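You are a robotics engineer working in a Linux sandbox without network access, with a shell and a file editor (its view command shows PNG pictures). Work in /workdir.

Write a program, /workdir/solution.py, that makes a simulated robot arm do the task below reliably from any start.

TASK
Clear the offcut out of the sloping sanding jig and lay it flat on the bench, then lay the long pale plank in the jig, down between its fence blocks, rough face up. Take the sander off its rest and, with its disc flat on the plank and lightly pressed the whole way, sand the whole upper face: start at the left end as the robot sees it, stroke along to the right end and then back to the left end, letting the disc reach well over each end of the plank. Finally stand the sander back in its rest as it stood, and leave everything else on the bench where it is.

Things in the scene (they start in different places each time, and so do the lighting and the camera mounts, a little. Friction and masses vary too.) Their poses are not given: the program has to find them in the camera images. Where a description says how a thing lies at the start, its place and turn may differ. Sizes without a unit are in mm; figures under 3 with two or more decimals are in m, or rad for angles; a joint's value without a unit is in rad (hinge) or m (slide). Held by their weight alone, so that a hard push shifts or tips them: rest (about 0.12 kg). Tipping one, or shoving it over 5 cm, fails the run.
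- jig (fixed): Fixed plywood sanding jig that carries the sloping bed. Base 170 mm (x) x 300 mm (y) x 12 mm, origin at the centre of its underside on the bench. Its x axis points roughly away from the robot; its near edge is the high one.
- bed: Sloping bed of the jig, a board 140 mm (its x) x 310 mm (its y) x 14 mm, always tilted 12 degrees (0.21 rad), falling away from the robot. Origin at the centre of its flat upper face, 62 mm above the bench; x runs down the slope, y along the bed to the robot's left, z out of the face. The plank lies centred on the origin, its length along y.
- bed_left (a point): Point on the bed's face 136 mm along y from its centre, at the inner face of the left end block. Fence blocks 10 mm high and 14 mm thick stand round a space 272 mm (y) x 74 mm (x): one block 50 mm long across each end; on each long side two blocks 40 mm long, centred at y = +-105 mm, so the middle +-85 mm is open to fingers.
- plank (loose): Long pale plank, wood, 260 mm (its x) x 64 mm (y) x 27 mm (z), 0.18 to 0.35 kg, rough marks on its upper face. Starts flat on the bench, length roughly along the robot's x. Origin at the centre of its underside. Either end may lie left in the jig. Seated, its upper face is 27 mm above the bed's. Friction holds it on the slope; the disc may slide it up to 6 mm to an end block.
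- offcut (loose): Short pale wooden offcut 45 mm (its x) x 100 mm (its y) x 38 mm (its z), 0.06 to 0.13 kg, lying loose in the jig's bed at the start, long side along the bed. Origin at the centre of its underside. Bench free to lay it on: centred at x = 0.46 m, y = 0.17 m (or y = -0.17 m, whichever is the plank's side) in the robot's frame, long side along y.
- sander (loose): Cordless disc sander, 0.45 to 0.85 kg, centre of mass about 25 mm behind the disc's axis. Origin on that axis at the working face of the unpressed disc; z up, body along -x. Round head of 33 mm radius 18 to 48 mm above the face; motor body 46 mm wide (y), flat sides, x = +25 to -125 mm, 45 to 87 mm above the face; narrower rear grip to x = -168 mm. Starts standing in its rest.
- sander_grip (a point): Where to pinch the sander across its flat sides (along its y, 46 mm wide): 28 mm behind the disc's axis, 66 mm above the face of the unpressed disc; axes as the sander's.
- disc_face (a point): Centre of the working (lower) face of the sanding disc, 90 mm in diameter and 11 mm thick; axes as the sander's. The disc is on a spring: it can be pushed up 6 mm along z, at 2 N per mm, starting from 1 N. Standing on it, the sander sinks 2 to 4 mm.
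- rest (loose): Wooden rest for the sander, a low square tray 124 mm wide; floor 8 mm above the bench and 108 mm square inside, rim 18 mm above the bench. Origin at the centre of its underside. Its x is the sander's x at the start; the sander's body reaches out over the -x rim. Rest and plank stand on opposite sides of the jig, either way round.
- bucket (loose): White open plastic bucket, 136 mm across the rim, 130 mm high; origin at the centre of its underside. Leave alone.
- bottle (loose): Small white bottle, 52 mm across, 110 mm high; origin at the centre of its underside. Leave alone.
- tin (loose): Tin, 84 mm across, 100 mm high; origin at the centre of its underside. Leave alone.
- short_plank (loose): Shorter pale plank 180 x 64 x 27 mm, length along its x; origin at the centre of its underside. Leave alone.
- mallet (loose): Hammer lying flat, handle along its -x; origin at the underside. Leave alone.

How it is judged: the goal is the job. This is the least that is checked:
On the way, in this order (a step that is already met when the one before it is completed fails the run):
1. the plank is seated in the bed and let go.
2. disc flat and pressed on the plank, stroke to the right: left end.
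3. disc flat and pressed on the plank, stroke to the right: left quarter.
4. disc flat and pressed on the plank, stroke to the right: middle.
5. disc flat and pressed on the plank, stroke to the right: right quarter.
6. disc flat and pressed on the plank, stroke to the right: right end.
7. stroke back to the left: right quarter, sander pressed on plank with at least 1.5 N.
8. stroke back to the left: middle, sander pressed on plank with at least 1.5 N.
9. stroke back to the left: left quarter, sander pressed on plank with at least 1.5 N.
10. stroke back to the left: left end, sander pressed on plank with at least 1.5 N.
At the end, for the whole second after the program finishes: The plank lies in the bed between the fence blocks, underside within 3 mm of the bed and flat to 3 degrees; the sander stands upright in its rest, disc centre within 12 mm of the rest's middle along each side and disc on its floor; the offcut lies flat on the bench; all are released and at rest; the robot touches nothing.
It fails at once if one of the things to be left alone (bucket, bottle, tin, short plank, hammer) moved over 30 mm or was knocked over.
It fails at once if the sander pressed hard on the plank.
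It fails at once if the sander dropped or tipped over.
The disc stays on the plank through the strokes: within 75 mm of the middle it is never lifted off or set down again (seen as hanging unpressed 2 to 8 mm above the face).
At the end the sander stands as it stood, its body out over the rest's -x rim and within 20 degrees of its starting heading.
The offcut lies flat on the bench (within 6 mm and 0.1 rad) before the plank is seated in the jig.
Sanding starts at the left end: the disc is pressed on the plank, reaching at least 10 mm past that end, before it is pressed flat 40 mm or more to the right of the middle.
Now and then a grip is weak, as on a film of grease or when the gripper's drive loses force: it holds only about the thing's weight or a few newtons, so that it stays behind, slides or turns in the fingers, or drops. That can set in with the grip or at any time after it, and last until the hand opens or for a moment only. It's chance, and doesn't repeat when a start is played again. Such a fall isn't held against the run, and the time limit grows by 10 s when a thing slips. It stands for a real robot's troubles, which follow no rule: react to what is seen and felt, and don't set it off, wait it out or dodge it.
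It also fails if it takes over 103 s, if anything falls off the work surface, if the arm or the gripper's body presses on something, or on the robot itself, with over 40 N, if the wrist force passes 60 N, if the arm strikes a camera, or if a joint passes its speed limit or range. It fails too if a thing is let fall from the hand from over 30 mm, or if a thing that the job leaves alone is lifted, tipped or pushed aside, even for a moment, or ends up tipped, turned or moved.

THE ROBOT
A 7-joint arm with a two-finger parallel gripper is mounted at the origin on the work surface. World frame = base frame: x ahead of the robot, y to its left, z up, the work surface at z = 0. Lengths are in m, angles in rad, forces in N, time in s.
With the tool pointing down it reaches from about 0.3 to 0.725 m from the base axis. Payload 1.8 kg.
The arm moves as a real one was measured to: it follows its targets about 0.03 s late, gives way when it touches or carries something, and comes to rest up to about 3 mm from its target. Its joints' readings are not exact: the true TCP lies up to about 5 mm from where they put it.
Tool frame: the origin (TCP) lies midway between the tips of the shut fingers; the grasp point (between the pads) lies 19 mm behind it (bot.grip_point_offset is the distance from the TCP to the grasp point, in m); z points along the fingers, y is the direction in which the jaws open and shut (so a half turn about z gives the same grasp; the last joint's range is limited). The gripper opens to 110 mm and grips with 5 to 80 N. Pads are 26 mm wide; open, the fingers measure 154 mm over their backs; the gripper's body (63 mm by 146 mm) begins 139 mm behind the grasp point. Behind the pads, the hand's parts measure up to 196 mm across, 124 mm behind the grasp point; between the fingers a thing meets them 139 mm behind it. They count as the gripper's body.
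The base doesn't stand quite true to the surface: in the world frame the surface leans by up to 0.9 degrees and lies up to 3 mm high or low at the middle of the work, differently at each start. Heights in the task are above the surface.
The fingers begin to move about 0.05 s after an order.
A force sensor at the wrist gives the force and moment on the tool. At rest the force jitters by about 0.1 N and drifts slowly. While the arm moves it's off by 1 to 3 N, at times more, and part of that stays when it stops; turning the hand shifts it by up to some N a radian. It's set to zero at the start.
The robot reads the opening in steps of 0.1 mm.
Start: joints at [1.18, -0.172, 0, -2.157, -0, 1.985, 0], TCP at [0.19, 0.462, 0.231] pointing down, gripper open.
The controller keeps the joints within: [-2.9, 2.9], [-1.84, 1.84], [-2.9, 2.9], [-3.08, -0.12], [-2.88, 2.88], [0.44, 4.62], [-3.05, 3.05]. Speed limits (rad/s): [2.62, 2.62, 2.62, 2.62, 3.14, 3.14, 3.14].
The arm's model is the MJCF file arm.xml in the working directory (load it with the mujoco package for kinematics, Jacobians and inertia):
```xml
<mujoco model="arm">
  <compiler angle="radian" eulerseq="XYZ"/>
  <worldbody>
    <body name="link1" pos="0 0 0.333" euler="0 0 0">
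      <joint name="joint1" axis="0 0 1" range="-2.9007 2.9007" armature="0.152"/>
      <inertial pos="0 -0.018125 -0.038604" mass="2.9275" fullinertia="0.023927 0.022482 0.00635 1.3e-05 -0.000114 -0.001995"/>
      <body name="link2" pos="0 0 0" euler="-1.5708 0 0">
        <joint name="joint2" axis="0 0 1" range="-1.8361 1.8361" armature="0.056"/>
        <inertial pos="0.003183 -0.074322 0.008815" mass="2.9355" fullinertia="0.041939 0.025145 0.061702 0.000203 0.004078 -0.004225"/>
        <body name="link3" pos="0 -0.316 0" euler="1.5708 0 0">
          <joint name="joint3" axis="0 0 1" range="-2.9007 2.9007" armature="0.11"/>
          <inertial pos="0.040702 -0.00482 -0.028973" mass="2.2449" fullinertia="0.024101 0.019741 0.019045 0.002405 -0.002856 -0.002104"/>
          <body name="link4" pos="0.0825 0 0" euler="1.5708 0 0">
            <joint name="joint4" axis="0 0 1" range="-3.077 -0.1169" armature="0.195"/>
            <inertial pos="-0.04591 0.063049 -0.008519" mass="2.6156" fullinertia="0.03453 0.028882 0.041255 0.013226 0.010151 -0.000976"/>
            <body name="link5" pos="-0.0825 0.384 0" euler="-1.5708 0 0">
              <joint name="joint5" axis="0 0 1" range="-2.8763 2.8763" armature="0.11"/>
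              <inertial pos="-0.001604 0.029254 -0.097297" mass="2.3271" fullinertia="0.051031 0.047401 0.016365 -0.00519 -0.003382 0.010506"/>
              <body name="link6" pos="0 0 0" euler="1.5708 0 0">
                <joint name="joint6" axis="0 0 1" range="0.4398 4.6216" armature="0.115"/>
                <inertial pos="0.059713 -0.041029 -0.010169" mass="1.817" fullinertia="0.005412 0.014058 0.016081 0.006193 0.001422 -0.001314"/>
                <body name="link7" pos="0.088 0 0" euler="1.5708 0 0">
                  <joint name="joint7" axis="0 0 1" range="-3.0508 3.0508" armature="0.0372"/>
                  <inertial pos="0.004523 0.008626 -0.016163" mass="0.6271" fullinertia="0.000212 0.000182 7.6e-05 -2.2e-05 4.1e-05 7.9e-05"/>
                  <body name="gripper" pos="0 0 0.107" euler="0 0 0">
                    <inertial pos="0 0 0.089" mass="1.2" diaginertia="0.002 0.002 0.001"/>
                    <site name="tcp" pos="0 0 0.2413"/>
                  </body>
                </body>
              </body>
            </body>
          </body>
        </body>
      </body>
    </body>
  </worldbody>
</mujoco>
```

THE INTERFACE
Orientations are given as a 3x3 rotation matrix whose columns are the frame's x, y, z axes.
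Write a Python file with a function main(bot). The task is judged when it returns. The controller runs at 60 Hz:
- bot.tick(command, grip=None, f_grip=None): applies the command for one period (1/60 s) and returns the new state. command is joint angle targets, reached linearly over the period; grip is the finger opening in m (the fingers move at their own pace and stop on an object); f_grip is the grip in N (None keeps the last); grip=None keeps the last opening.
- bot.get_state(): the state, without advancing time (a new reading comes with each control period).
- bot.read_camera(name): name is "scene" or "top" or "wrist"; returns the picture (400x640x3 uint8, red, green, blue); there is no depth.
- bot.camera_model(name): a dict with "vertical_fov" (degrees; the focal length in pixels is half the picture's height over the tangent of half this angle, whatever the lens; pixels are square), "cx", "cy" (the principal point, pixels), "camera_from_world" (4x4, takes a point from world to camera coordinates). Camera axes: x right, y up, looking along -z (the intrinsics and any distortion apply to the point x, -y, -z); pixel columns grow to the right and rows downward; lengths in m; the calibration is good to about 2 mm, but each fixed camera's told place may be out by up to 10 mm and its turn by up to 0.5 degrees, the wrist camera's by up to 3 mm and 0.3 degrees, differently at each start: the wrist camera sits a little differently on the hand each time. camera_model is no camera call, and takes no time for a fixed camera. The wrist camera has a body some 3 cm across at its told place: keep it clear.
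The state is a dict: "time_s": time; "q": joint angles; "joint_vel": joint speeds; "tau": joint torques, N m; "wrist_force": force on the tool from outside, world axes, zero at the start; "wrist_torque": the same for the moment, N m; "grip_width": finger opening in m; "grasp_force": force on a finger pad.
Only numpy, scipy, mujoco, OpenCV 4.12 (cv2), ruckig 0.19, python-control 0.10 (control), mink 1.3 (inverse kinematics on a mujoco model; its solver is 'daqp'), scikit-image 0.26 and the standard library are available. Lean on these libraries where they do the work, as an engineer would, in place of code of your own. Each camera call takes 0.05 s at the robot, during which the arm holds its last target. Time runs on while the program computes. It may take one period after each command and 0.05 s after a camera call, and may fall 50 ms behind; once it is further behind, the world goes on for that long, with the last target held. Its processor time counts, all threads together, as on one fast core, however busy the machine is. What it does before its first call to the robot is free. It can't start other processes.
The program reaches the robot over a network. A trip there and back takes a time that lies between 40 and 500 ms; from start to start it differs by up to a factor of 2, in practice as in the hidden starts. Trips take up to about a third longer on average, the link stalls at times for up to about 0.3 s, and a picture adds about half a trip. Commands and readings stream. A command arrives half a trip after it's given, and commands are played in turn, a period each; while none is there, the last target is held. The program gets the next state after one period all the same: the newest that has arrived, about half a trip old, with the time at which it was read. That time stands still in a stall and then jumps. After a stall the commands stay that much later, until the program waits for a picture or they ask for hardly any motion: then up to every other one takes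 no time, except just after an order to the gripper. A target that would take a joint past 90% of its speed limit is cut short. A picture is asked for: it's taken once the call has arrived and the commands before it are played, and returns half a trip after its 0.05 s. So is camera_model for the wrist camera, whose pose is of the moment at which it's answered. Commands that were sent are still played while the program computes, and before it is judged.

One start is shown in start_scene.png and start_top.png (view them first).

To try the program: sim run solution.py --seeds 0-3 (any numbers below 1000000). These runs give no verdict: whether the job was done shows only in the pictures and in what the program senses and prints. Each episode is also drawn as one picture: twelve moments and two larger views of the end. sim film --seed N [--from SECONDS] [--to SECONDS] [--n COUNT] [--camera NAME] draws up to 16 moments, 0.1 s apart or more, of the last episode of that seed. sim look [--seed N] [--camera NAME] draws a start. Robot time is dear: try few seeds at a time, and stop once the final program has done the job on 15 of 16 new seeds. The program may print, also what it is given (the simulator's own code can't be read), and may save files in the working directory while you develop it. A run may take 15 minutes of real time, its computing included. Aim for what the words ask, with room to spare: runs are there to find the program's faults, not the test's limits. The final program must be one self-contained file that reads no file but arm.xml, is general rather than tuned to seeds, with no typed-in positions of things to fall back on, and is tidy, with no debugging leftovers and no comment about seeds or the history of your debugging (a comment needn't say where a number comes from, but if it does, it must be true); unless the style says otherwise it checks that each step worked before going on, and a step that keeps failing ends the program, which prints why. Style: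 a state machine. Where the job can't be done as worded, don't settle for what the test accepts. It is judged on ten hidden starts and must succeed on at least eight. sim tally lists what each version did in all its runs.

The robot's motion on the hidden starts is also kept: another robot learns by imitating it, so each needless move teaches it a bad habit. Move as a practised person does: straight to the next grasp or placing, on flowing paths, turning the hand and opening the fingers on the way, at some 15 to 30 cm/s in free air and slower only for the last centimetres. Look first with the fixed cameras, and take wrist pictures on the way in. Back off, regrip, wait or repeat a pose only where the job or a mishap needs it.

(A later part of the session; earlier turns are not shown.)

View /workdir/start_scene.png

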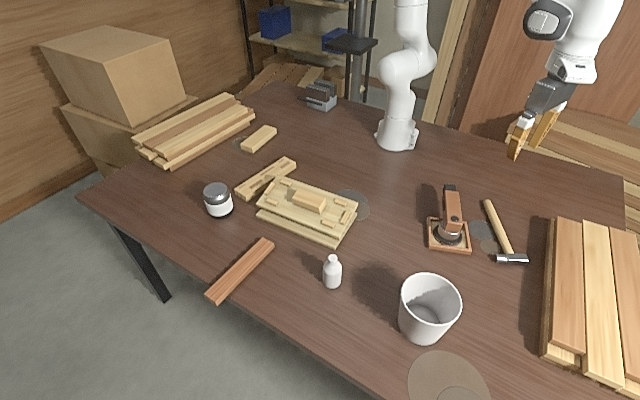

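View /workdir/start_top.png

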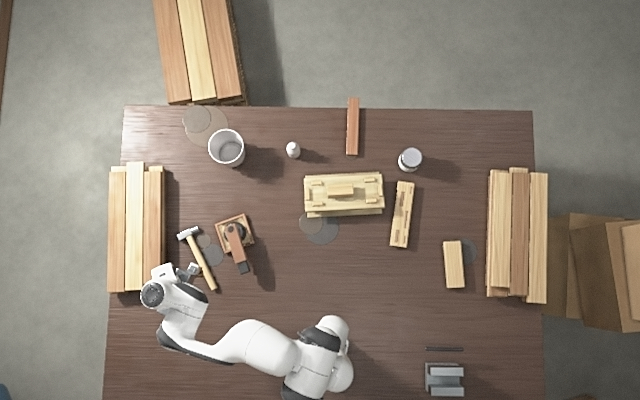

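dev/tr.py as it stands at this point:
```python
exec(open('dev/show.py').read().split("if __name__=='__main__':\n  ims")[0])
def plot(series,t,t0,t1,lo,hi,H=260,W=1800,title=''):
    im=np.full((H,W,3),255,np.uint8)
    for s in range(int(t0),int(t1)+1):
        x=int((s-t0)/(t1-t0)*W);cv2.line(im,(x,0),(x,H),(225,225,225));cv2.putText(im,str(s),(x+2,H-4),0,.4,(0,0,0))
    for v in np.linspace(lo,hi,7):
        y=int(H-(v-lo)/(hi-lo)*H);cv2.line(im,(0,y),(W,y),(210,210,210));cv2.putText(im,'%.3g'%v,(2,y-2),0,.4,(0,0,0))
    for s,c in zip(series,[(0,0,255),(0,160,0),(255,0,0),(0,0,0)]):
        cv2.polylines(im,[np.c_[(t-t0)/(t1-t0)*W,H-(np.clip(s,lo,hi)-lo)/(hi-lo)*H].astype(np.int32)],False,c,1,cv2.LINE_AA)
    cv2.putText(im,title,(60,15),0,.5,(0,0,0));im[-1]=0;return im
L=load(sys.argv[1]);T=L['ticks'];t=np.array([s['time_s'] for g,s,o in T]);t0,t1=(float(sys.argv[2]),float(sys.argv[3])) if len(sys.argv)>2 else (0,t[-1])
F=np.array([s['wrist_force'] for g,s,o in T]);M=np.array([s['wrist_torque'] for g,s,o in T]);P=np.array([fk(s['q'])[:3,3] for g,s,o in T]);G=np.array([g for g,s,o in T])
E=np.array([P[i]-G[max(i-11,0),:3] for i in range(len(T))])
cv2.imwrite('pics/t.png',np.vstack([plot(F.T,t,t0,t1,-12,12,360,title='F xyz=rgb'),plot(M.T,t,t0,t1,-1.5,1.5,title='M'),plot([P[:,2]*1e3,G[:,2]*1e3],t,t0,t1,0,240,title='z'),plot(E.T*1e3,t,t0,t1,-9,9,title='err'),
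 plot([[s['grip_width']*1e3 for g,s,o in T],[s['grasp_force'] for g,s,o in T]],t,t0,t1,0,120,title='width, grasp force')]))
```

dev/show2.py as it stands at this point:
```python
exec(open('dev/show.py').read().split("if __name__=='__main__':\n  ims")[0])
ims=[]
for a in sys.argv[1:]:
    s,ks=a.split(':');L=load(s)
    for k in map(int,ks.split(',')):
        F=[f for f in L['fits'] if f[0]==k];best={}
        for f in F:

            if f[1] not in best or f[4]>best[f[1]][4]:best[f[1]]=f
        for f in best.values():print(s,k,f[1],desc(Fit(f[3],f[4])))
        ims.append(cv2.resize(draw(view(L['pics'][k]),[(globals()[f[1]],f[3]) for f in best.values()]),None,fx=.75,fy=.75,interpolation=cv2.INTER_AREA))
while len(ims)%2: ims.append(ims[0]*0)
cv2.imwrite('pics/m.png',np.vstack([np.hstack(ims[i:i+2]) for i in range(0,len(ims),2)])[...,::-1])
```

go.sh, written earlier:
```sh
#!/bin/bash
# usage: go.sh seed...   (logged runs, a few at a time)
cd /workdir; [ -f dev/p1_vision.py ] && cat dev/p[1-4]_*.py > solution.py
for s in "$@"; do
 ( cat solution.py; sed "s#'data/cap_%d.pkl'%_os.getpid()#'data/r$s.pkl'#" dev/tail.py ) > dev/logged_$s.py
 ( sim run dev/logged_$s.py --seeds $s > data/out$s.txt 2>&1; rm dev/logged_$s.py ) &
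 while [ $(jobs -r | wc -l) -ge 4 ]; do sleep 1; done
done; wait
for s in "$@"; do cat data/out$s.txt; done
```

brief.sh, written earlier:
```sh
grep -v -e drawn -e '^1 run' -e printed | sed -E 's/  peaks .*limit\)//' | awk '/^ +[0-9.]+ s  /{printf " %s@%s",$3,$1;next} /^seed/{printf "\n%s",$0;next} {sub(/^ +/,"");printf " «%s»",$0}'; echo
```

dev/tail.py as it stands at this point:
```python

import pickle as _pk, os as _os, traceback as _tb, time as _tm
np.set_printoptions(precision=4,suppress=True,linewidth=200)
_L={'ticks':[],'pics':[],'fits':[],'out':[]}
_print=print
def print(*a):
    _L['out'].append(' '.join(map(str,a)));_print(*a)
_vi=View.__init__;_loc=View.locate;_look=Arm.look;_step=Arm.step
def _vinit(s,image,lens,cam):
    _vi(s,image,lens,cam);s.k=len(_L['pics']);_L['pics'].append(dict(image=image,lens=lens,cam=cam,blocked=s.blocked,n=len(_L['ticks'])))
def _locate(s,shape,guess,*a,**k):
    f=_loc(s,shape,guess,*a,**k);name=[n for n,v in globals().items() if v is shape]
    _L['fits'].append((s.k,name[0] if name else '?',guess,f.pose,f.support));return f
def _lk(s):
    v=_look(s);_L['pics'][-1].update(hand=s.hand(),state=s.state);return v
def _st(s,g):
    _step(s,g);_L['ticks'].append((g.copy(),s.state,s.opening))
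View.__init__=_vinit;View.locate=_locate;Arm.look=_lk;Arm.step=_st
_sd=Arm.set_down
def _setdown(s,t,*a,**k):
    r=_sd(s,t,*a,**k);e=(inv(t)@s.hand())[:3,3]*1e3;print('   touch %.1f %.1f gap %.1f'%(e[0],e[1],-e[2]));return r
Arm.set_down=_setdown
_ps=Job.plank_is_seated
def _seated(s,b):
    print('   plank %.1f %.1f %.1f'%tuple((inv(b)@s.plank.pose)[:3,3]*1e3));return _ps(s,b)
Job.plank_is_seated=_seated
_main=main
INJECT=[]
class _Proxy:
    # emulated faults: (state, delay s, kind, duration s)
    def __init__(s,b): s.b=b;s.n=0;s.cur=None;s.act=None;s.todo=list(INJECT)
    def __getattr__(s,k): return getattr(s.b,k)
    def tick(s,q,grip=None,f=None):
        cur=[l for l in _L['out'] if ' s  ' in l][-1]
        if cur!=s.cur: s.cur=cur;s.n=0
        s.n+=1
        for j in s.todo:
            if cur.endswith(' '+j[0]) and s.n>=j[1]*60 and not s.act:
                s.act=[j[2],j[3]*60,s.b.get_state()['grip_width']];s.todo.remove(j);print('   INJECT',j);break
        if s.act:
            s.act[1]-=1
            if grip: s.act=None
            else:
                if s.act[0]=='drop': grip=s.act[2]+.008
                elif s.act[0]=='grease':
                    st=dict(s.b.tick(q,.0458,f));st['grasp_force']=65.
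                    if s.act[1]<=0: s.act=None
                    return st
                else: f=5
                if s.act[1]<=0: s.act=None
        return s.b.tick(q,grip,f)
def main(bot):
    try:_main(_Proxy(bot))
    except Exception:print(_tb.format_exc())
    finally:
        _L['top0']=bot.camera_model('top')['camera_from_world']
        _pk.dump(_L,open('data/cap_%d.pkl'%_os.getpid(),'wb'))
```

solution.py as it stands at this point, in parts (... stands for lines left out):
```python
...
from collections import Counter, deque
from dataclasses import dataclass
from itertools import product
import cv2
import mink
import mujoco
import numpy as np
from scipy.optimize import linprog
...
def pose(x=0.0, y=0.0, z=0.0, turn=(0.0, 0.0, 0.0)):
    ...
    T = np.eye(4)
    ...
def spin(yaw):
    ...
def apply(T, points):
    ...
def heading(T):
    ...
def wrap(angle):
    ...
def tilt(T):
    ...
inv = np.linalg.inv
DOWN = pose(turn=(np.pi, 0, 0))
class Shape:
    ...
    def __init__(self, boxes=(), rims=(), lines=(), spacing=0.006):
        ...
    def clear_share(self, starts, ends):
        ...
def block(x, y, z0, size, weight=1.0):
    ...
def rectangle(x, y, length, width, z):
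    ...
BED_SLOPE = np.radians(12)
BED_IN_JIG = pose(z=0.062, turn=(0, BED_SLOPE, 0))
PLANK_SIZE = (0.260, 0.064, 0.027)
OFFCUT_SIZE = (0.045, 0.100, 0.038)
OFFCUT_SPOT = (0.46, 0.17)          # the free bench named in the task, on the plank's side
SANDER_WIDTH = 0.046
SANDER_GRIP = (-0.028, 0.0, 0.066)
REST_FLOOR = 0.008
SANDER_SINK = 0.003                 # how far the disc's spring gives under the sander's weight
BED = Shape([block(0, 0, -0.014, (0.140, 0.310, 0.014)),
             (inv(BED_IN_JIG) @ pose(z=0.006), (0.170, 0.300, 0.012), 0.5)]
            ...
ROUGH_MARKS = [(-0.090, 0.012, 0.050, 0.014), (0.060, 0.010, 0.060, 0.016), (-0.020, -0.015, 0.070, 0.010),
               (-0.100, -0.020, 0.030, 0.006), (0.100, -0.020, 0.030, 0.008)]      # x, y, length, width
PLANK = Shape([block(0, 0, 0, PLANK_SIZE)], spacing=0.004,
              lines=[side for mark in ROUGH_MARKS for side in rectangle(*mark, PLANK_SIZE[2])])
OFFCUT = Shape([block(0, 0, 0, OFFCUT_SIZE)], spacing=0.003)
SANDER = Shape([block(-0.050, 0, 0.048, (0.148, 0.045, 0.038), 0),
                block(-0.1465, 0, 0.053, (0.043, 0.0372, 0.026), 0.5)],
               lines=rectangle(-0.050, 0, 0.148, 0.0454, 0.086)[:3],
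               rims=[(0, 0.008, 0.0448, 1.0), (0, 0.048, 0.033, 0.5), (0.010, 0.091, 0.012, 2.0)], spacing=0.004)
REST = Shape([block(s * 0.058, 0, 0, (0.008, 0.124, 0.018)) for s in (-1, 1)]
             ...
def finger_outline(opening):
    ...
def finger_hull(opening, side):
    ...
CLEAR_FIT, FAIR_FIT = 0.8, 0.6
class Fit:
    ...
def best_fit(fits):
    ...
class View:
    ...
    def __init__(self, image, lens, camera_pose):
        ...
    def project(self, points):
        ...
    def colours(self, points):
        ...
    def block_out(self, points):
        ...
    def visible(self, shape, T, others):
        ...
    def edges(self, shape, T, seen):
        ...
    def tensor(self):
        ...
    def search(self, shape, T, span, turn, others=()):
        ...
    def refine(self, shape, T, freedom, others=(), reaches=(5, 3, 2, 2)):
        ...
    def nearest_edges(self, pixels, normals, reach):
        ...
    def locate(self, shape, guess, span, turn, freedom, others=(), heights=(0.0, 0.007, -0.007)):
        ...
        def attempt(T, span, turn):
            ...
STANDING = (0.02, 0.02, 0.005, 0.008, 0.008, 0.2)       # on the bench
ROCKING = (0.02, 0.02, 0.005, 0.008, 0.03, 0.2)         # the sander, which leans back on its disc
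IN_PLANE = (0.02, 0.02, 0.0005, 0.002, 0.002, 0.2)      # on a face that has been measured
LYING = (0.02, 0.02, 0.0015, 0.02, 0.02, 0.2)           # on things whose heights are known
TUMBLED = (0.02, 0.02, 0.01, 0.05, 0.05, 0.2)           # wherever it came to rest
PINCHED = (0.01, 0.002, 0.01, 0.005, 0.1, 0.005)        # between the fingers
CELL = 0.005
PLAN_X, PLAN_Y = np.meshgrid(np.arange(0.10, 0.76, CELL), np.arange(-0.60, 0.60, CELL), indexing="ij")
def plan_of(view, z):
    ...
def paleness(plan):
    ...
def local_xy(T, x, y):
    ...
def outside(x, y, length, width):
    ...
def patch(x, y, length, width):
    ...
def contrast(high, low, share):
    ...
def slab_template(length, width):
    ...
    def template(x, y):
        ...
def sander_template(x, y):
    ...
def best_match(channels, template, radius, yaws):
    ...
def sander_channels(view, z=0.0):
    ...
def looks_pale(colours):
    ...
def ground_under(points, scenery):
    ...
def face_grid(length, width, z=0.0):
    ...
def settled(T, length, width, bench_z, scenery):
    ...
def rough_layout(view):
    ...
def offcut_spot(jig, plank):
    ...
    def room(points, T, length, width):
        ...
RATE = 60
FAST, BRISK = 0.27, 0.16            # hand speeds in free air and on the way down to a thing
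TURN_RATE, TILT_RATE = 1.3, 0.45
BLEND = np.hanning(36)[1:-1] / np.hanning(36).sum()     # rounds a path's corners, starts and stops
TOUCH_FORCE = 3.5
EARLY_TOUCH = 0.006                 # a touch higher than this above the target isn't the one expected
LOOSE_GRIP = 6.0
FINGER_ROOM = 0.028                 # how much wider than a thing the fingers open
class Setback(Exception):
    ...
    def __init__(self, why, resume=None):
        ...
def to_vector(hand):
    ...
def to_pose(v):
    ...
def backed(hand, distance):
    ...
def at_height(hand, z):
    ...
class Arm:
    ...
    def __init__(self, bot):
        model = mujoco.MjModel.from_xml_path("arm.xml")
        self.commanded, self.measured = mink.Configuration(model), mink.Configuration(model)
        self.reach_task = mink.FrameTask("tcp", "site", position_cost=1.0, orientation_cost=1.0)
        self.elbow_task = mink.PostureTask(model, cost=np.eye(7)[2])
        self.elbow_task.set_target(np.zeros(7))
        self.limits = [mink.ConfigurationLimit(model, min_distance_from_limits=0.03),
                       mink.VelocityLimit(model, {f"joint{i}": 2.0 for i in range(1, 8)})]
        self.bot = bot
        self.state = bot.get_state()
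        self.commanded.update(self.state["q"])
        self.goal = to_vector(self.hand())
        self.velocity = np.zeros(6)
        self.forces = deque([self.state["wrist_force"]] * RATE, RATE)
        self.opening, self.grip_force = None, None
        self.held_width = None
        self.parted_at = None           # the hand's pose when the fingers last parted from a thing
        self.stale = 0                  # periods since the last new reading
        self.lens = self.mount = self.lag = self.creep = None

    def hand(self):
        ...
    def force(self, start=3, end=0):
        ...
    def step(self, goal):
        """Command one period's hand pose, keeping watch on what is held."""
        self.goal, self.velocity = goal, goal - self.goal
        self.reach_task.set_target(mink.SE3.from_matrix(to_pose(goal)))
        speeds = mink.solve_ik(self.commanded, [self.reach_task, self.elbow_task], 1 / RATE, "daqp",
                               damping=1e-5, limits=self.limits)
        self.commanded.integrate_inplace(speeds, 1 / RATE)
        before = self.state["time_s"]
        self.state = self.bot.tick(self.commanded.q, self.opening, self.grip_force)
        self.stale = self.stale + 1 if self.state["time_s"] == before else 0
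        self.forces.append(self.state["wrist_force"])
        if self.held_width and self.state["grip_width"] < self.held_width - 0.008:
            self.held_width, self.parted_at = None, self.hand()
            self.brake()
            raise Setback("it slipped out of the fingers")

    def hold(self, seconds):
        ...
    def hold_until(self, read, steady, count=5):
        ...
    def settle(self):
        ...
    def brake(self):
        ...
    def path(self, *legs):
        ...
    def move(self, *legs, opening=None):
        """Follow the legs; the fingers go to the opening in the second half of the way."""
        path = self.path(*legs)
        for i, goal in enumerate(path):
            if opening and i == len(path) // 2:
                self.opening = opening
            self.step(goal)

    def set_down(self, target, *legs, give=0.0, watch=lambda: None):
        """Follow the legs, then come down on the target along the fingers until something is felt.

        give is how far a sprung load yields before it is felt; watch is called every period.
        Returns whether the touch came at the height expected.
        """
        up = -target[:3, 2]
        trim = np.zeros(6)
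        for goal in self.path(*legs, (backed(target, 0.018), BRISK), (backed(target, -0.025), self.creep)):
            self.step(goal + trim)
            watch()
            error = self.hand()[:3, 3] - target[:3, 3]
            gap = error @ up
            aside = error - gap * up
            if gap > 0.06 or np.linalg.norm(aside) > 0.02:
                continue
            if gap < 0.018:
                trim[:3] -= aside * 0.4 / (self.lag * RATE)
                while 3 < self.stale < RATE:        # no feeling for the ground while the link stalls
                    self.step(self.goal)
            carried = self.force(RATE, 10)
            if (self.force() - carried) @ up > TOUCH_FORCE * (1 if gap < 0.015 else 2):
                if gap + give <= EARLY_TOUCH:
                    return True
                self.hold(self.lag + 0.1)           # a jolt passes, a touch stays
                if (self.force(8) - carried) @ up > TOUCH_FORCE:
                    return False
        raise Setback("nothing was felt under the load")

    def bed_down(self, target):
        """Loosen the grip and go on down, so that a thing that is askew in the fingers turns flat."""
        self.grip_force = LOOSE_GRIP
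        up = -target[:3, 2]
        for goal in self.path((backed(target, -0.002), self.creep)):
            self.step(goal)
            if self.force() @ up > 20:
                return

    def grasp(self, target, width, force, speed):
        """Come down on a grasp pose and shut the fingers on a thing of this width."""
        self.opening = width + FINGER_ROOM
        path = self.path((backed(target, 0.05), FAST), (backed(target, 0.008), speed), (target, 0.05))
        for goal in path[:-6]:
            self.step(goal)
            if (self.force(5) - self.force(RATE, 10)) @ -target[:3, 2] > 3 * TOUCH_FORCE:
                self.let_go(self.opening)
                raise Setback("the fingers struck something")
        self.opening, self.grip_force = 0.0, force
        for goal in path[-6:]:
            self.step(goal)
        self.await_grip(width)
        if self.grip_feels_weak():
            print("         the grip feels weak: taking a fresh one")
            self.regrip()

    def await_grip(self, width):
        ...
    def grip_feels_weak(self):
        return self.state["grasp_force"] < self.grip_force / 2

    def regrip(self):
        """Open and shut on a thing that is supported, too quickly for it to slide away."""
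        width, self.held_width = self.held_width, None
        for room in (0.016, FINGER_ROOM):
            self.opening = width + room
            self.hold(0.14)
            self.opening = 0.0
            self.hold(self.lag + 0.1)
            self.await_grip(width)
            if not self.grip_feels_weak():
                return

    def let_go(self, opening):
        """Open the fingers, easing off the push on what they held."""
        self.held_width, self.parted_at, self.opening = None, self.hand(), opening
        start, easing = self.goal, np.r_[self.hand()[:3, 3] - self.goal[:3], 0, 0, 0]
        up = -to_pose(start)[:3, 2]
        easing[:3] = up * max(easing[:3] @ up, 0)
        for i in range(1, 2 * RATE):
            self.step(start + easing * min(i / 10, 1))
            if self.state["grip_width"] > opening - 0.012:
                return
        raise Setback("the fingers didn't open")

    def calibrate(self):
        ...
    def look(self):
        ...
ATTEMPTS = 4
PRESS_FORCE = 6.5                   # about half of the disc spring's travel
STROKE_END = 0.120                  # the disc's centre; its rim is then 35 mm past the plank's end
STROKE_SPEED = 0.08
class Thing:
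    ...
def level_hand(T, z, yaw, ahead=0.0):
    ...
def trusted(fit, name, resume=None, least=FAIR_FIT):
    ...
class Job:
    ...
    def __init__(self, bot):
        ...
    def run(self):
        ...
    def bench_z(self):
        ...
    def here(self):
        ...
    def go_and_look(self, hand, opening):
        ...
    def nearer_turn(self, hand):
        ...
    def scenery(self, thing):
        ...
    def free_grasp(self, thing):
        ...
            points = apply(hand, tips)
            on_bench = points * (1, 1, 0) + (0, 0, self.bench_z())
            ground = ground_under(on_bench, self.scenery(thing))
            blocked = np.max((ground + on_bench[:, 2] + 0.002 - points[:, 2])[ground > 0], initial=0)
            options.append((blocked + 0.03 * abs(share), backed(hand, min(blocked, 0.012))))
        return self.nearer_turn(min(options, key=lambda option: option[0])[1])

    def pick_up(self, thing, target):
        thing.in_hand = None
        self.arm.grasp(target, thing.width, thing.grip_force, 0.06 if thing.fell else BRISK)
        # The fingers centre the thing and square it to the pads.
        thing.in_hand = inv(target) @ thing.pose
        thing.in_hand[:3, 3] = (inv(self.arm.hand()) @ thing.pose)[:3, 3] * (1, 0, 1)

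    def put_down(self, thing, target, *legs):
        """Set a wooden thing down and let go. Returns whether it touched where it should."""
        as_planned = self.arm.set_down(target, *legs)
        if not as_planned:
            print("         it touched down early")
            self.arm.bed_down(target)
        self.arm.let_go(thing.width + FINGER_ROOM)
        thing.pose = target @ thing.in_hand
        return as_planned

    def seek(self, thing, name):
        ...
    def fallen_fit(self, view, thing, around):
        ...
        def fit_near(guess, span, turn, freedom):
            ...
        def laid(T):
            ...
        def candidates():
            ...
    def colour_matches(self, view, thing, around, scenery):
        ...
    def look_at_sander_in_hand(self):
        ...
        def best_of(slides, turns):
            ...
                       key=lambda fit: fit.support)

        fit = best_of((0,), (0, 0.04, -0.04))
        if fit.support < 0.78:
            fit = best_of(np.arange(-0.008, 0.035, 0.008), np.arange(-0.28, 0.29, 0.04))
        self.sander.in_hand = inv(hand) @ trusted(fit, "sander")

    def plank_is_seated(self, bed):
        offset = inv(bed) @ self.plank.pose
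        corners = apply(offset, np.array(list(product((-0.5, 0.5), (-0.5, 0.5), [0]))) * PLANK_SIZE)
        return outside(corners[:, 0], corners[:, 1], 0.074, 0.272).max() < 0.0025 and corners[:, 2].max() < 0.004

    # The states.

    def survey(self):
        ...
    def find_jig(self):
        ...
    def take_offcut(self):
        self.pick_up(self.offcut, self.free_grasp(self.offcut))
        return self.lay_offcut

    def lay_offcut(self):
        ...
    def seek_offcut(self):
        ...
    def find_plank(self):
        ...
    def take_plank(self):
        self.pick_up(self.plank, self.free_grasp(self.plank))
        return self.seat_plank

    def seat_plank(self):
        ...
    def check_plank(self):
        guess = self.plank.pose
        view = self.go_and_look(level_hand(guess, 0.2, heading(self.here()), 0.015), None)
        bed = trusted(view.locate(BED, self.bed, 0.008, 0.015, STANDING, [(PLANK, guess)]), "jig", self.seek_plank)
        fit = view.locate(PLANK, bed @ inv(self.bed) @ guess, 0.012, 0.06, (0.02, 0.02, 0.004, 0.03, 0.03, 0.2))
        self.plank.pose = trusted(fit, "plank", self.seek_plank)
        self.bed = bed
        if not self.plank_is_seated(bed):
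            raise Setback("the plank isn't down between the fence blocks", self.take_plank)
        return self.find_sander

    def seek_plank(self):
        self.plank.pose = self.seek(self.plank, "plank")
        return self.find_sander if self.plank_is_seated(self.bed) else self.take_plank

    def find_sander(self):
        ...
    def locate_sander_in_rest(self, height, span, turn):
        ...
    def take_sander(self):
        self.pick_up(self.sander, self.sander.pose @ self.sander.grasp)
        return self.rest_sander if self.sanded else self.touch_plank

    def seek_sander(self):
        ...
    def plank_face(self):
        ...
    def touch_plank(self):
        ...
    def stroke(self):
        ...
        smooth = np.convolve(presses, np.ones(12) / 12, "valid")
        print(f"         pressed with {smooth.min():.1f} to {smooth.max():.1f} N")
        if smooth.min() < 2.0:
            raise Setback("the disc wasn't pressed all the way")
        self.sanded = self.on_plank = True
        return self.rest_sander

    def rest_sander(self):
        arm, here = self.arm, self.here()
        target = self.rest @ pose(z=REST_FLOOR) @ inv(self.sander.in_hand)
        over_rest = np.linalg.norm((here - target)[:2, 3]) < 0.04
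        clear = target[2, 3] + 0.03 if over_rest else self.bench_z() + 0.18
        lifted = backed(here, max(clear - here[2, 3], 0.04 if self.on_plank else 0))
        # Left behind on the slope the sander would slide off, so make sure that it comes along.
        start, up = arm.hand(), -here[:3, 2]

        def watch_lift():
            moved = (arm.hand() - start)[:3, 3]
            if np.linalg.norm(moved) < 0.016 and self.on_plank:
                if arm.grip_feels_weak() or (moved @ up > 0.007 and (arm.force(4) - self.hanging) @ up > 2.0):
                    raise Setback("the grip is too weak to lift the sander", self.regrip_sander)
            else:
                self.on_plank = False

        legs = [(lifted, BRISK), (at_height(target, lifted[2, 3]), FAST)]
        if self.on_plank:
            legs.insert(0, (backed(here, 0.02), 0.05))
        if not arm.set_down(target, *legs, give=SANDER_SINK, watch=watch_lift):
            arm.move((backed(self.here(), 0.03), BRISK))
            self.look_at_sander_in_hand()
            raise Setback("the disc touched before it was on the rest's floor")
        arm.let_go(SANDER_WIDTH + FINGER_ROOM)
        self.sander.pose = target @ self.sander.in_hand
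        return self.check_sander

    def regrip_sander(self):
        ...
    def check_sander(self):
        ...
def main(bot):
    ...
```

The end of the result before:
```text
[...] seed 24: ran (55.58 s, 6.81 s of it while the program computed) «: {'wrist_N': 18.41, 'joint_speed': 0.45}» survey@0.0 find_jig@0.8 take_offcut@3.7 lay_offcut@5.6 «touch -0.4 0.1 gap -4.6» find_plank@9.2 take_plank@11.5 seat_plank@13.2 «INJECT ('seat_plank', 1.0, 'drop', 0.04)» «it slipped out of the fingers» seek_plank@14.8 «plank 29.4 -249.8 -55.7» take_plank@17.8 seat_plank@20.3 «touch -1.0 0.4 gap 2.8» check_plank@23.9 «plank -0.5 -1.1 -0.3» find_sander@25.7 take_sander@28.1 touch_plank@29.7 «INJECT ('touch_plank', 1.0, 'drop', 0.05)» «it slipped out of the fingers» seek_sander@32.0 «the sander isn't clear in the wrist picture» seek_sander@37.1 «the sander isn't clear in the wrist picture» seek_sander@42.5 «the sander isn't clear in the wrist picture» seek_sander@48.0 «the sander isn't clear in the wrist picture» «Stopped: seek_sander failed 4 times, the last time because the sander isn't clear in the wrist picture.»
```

```bash
cd /workdir; python dev/tr.py 21 11 19; cp pics/t.png pics/t1.png; python dev/tr.py 23 13 21; python -c "
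import cv2,numpy as np
a=cv2.imread('pics/t1.png');b=cv2.imread('pics/t.png');k=np.r_[0:360,620:880,1140:1400];cv2.imwrite('pics/t.png',np.vstack([a[k],b[k]]))"; python - <<'E'
import pickle
L=pickle.load(open(f'data/r24.pkl','rb'))
print([(k,round(p['state']['time_s'],1)) for k,p in enumerate(L['pics']) if 'state' in p])
E
python dev/show2.py 24:8,9
```

View /workdir/pics/t.png

View /workdir/pics/m.png

```text
[(2, 3.7), (3, 11.5), (4, 16.3), (5, 17.8), (6, 25.7), (7, 28.1), (8, 33.4), (9, 35.2), (10, 37.1), (11, 39.1), (12, 40.7), (13, 42.5), (14, 44.6), (15, 46.3), (16, 48.0), (17, 50.2), (18, 51.9), (19, 53.7)]
24 8 SANDER [527.68 100.13  85.98] [  6.47 -24.87 -12.35] sup 0.34
24 9 SANDER [539.88  92.2   88.68] [  6.56 -24.43 -12.55] sup 0.35
```

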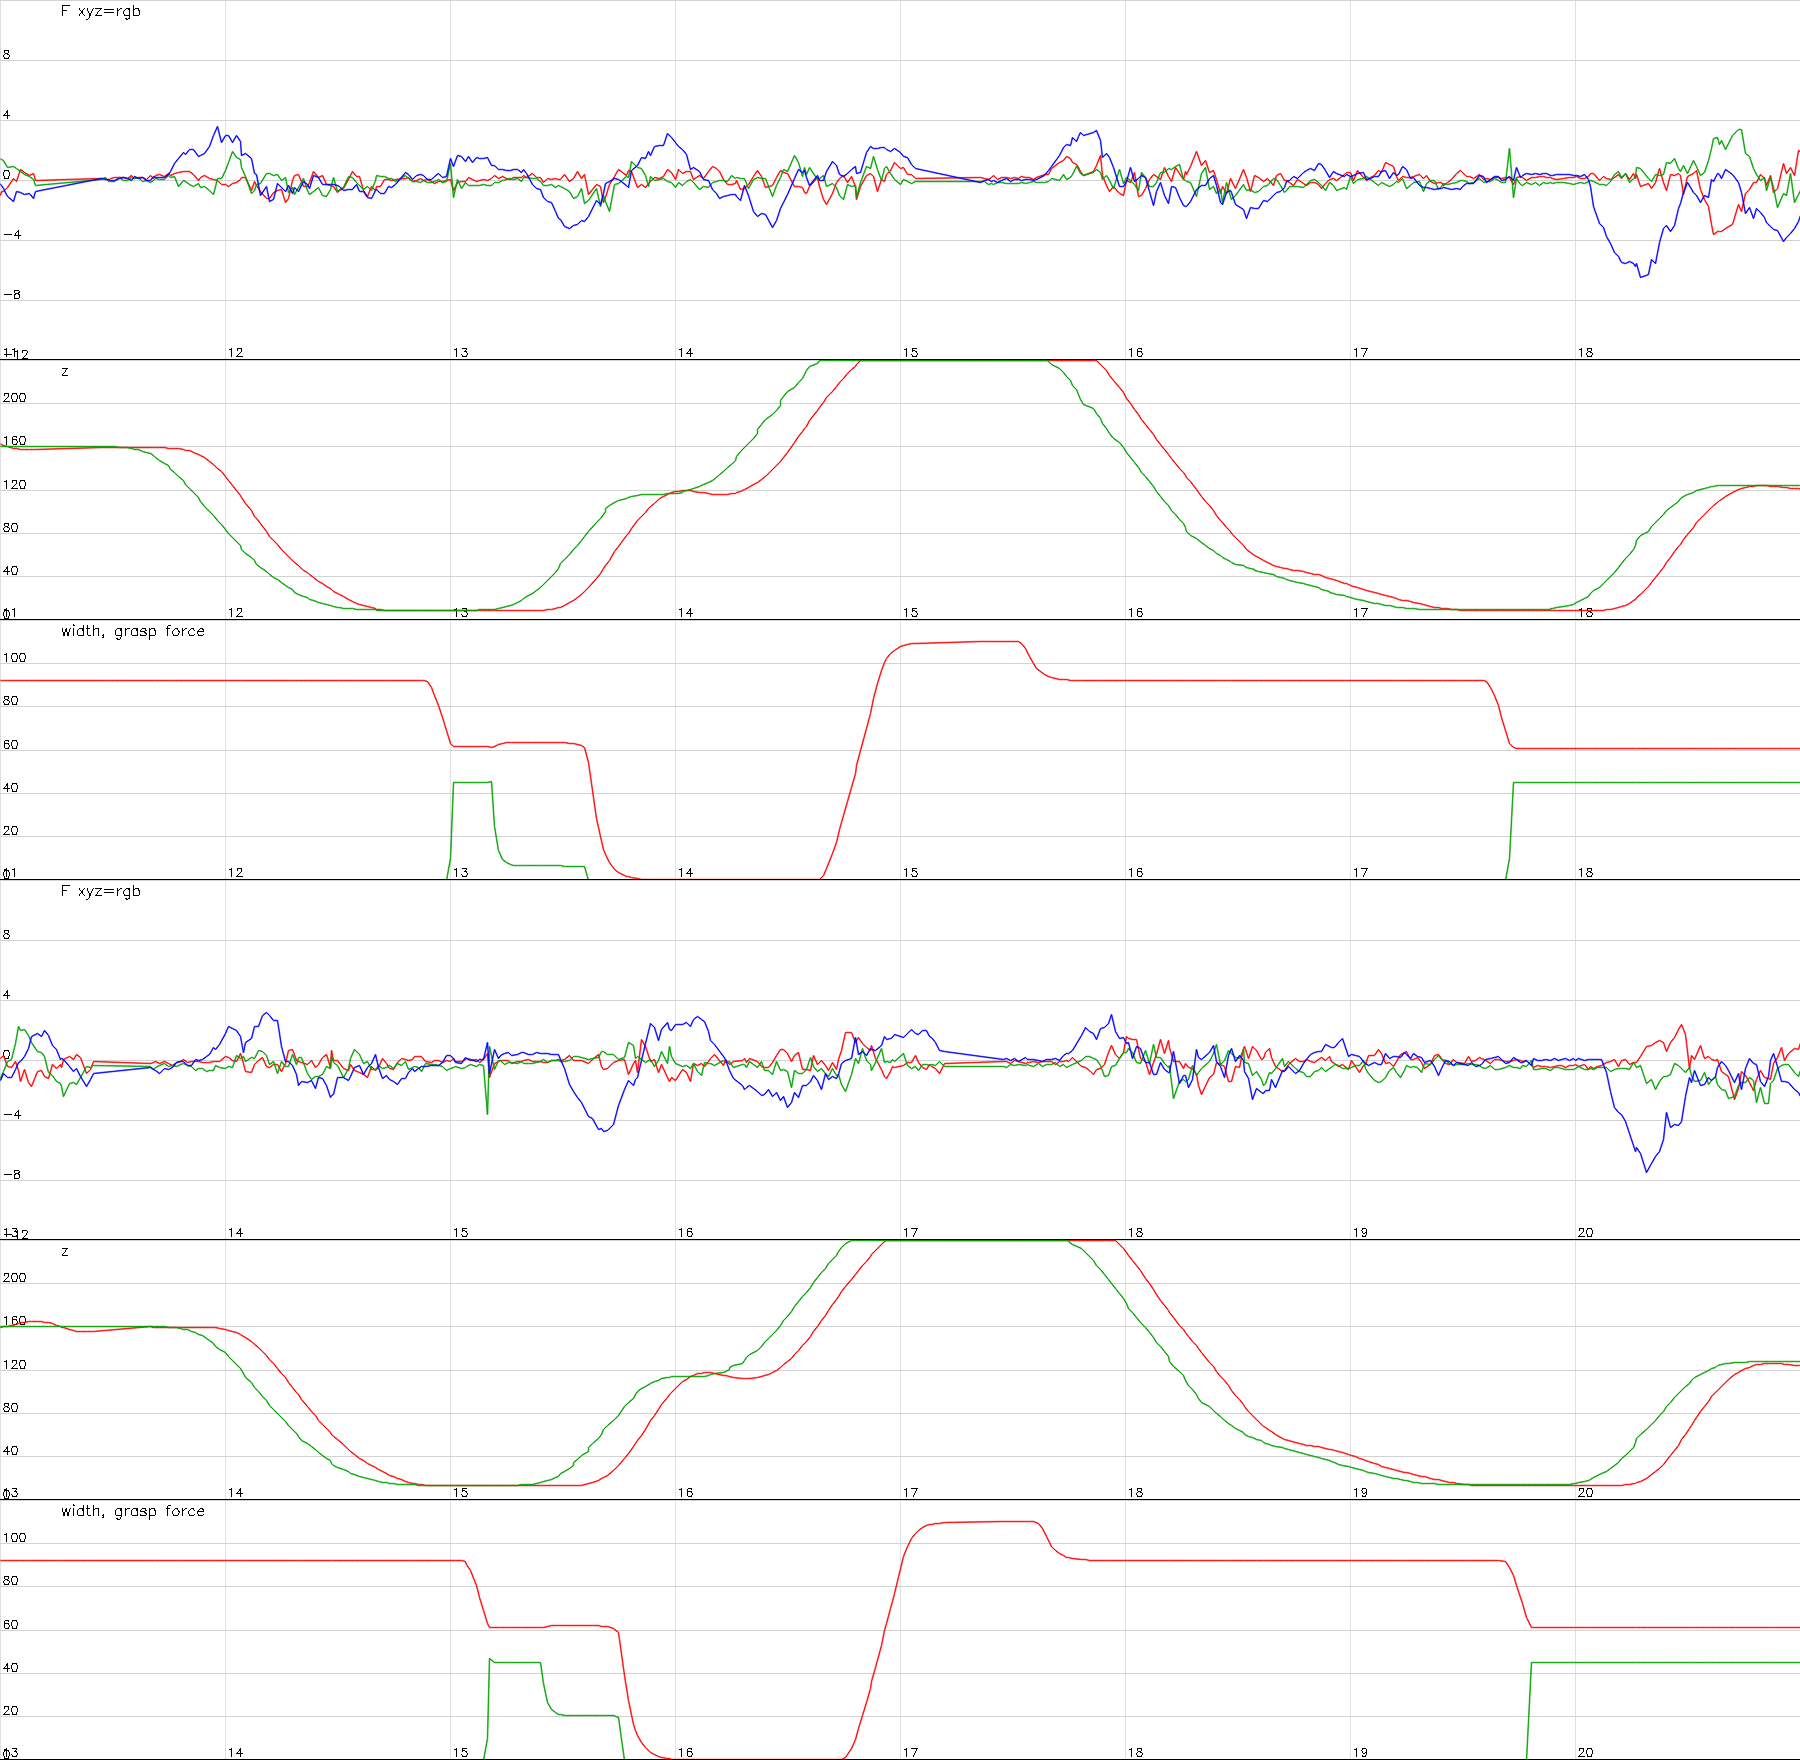

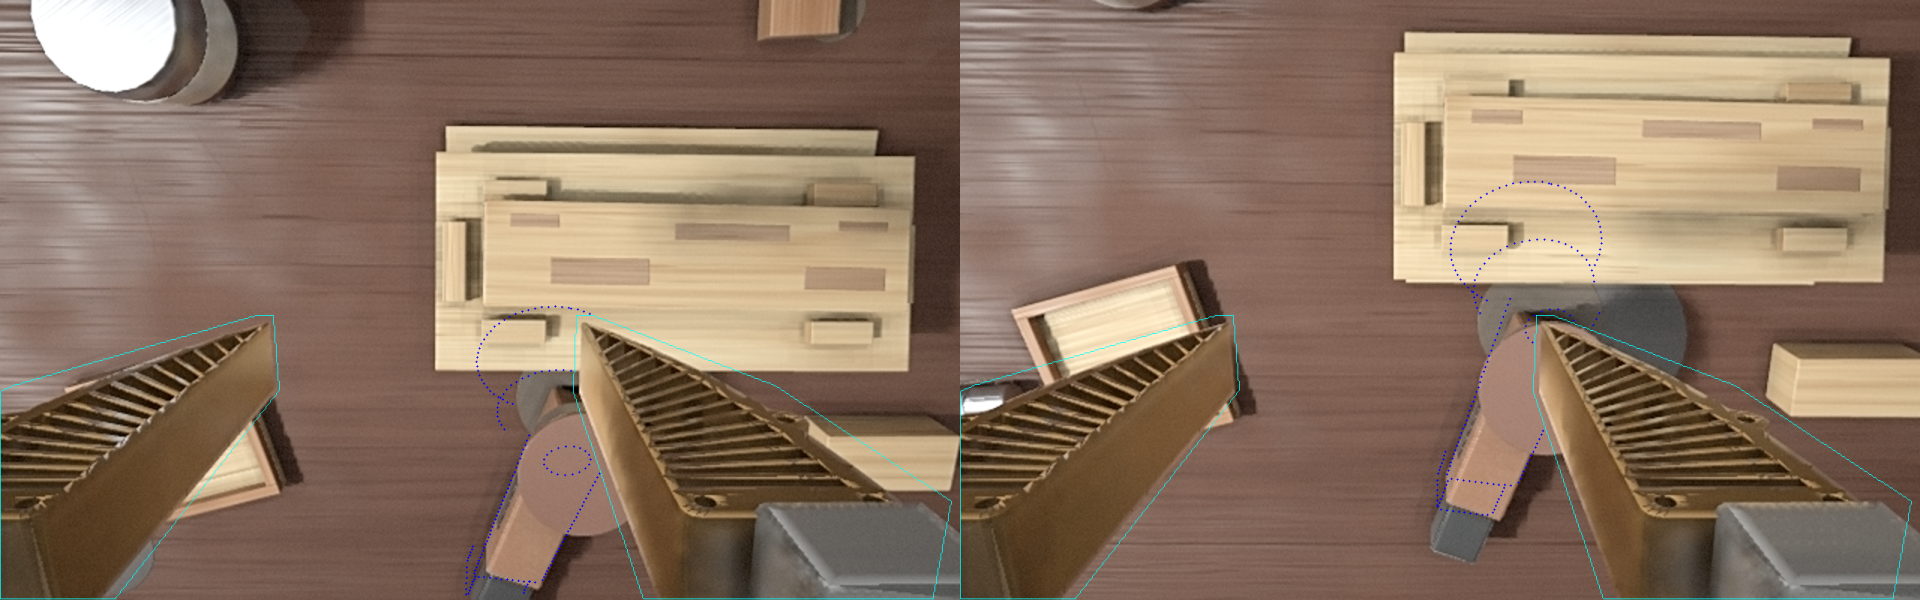

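```bash
cd /workdir; python - <<'E'
s=open('solution.py').read()
def R(a,b):
    global s
    assert s.count(a)==1,(s.count(a),a);s=s.replace(a,b)
R("        self.stale = 0 ","        self.watch = None               # a check to be made every period\n        self.stale = 0 ")
R('''            self.held_width, self.parted_at = None, self.hand()
            self.brake()
            raise Setback("it slipped out of the fingers")
''','''            self.held_width, self.parted_at, self.watch = None, self.hand(), None
            self.brake()
            raise Setback("it slipped out of the fingers")
        if self.watch:
            self.watch()
''')
R(", give=0.0, watch=lambda: None):",", give=0.0):")
R('''before it is felt; watch is called every period.
        Returns whether the touch came at the height expected.''','''before it is felt. Returns whether the touch came
        at the height expected.''')
R("            watch()\n            error","            error")
a=s.index('    def bed_down');b=s.index('        for goal in path[:-6]')
s=s[:a]+'''    def approach(self, target, *stages):
        """Legs down the target's axis: those of the (distance, speed) stages that still lie ahead."""
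        distance = np.linalg.norm(self.goal[:3] - target[:3, 3])
        return [(backed(target, back), speed) for back, speed in stages if back <= distance]

    def lower(self, target):
        """Go down to the target with what is held, unless it pushes back hard."""
        for goal in self.path(*self.approach(target, (0.03, BRISK), (0.0, 1.5 * self.creep))):
            self.step(goal)
            if self.force() @ -target[:3, 2] > 5 * TOUCH_FORCE:
                return

    def grasp(self, target, width, force, speed):
        """Come down on a grasp pose and shut the fingers on a thing of this width."""
        self.opening = width + FINGER_ROOM
        path = self.path(*self.approach(target, (0.05, FAST), (0.008, speed), (0.0, 0.05)))
'''+s[b:]
R('''        self.await_grip(width)
        if self.grip_feels_weak():
            print("         the grip feels weak: taking a fresh one")
            self.regrip()
''','''        self.await_grip(width)
''')
R("< self.grip_force / 2","< 0.75 * self.grip_force")
R('''            print("         it touched down early")
            self.arm.bed_down(target)
''','''            # It has slid or turned in the fingers: with a loose grip it turns flat as the hand goes on down.
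            print("         it touched down early")
            self.arm.grip_force = LOOSE_GRIP
            self.arm.lower(target)
''')
a=s.index('    def pick_up');b=s.index('    def put_down')
s=s[:a]+'''    def pick_up(self, thing, target, retake):
        """Grasp a thing. If the grip goes weak as it is lifted, it is put back and the job goes on at retake."""
        arm = self.arm
        thing.in_hand = None
        arm.grasp(target, thing.width, thing.grip_force, 0.06 if thing.fell else BRISK)
        # The fingers centre the thing and square it to the pads.
        thing.in_hand = inv(target) @ thing.pose
        thing.in_hand[:3, 3] = (inv(arm.hand()) @ thing.pose)[:3, 3] * (1, 0, 1)

        def watch_lift():
            if np.linalg.norm(apply(inv(target), arm.goal[:3])[:2]) > 0.015:
                arm.watch = None
            elif arm.grip_feels_weak():
                arm.watch = None
                arm.brake()
                hardly_lifted = np.linalg.norm(arm.goal[:3] - target[:3, 3]) < 0.025
                arm.lower(target)
                arm.let_go(thing.width + FINGER_ROOM)
                raise Setback("the grip went weak", retake if hardly_lifted else None)

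        arm.watch = watch_lift

'''+s[b:]
R("self.free_grasp(self.offcut))","self.free_grasp(self.offcut), self.take_offcut)")
R("self.free_grasp(self.plank))","self.free_grasp(self.plank), self.take_plank)")
R("self.sander.pose @ self.sander.grasp)","self.sander.pose @ self.sander.grasp, self.take_sander)")
R("self.held_width, self.parted_at, self.opening = None, self.hand(), opening\n","self.held_width, self.parted_at, self.watch = None, self.hand(), None\n        self.opening = opening\n")
a=s.index('    def rest_sander');b=s.index('            arm.move((backed(self.here(), 0.03), BRISK))')
s=s[:a]+'''    def watch_lift_off_plank(self):
        """Left behind on the slope the sander would slide off, so make sure that it comes with the hand."""
        arm, start = self.arm, self.arm.hand()
        up = -start[:3, 2]

        def watch():
            risen = (arm.hand() - start)[:3, 3] @ up
            if risen > 0.016:
                arm.watch, self.on_plank = None, False
            elif arm.grip_feels_weak() or (risen > 0.007 and (arm.force(4) - self.hanging) @ up > 2.0):
                arm.watch = None
                raise Setback("the grip is too weak to lift the sander", self.regrip_sander)

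        arm.watch = watch

    def rest_sander(self):
        arm, here = self.arm, self.here()
        target = self.rest @ pose(z=REST_FLOOR) @ inv(self.sander.in_hand)
        over_rest = np.linalg.norm((here - target)[:2, 3]) < 0.04
        clear = target[2, 3] + 0.03 if over_rest else self.bench_z() + 0.18
        lifted = backed(here, max(clear - here[2, 3], 0.04 if self.on_plank else 0))
        legs = [(lifted, BRISK), (at_height(target, lifted[2, 3]), FAST)]
        if self.on_plank:
            legs.insert(0, (backed(here, 0.02), 0.05))
            self.watch_lift_off_plank()
        if not arm.set_down(target, *legs, give=SANDER_SINK):
'''+s[b:]
R("def plank_is_seated(self, bed):\n        offset = inv(bed)","def plank_is_seated(self):\n        offset = inv(self.bed)")
R("self.plank_is_seated(bed)","self.plank_is_seated()");R("self.plank_is_seated(self.bed)","self.plank_is_seated()")
R("0.06, (0.02, 0.02, 0.004, 0.03, 0.03, 0.2))","0.06, PLACED)")
R("TUMBLED =","PLACED = (0.02, 0.02, 0.004, 0.03, 0.03, 0.2)           # the plank, which may have caught on a fence block\nTUMBLED =")
open('solution.py','w').write(s)
s=open('dev/tail.py').read()
s=s.replace("def _seated(s,b):","def _seated(s):\n    b=s.bed").replace("_ps(s,b)","_ps(s)");open('dev/tail.py','w').write(s)
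E
rm dev/inj*; echo "INJECT=[('lay_offcut',0.0,'weak',9),('seat_plank',0.2,'weak',9),('touch_plank',0.0,'weak',9),('rest_sander',2.9,'drop',.25)]" > dev/inj25.py
echo "INJECT=[('seat_plank',0.0,'weak',9),('seat_plank',2.3,'grease',.01),('touch_plank',0.25,'weak',9)]" | sed "s/('seat_plank',2.3,'grease',.01),//" > dev/inj26.py
dev/go.sh 25 26 27 28 | bash dev/brief.sh
```

```text

seed 25: ran (57.38 s, 1.65 s of it while the program computed) «: {'wrist_N': 14.34, 'joint_speed': 0.47}» survey@0.0 find_jig@0.6 take_offcut@3.5 lay_offcut@5.2 «INJECT ('lay_offcut', 0.0, 'weak', 9)» «the grip went weak» take_offcut@6.5 lay_offcut@7.5 «touch 0.0 0.3 gap 0.0» find_plank@10.9 take_plank@13.3 seat_plank@14.9 «INJECT ('seat_plank', 0.2, 'weak', 9)» «the grip went weak» seek_plank@17.3 «plank -87.8 262.0 -79.2» take_plank@19.1 seat_plank@21.5 «touch 0.0 0.1 gap 2.8» check_plank@24.9 «plank -0.9 -0.3 -2.3» find_sander@26.4 take_sander@28.7 touch_plank@30.3 «INJECT ('touch_plank', 0.0, 'weak', 9)» «the grip went weak» take_sander@31.6 touch_plank@32.4 «touch 0.7 0.1 gap -4.0» stroke@37.4 «pressed with 5.5 to 10.1 N» rest_sander@44.1 «INJECT ('rest_sander', 2.9, 'drop', 0.25)» «touch 3.1 0.4 gap 16.9» «the sander isn't clear in the wrist picture» rest_sander@49.0 «touch 2.8 -0.5 gap 21.2» «the sander isn't clear in the wrist picture» rest_sander@51.3 «touch 5.1 -0.1 gap 26.6» «the sander isn't clear in the wrist picture» rest_sander@53.4 «touch 4.4 -0.2 gap 25.0» «the sander isn't clear in the wrist picture» «Stopped: rest_sander failed 4 times, the last time because the sander isn't clear in the wrist picture.»
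seed 26: ran (52.28 s, 0.12 s of it while the program computed) «: {'wrist_N': 11.96, 'joint_speed': 0.56}» survey@0.0 find_jig@0.6 take_offcut@3.6 lay_offcut@5.3 «touch -0.4 -0.1 gap 0.0» find_plank@8.6 take_plank@10.9 seat_plank@12.7 «INJECT ('seat_plank', 0.0, 'weak', 9)» «the grip went weak» seek_plank@15.0 «plank -84.0 -229.8 -80.0» take_plank@16.9 seat_plank@19.3 «touch -0.0 0.1 gap 1.2» check_plank@22.7 «plank 1.4 -0.4 -2.1» find_sander@24.3 take_sander@26.9 touch_plank@28.4 «INJECT ('touch_plank', 0.25, 'weak', 9)» «the grip went weak» seek_sander@31.1 take_sander@32.8 touch_plank@35.0 «touch 0.7 0.6 gap -3.4» stroke@38.7 «pressed with 5.6 to 7.2 N» rest_sander@45.5 «touch 0.3 0.5 gap -3.3» check_sander@49.5 done@50.9
seed 27: ran (39.63 s, 0.15 s of it while the program computed) «: {'wrist_N': 14.37, 'joint_speed': 0.56}» survey@0.0 find_jig@0.5 take_offcut@3.6 lay_offcut@5.4 «touch -0.5 -0.0 gap -3.8» find_plank@9.2 take_plank@11.8 seat_plank@13.5 «touch 0.1 -0.3 gap -0.2» check_plank@17.1 «plank -0.0 0.6 -0.3» find_sander@18.7 take_sander@20.8 touch_plank@22.4 «touch -0.0 0.1 gap -4.4» stroke@26.3 «pressed with 5.2 to 7.1 N» rest_sander@32.9 «touch 0.2 -0.0 gap -1.8» check_sander@36.9 done@38.2
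seed 28: ran (42.73 s, 0.22 s of it while the program computed) «: {'wrist_N': 12.21, 'joint_speed': 0.54}» survey@0.0 find_jig@0.6 take_offcut@3.5 lay_offcut@5.3 «the grip went weak» take_offcut@6.7 lay_offcut@7.5 «touch -0.1 0.0 gap -1.7» find_plank@10.7 take_plank@13.2 seat_plank@14.8 «touch 0.1 0.1 gap 0.2» check_plank@18.4 «plank 0.4 -0.7 -2.3» find_sander@20.0 take_sander@22.5 touch_plank@24.0 «touch 0.2 0.2 gap -4.0» stroke@28.7 «pressed with 5.8 to 7.8 N» rest_sander@35.4 «touch -0.1 0.1 gap -2.8» check_sander@40.0 done@41.3
```

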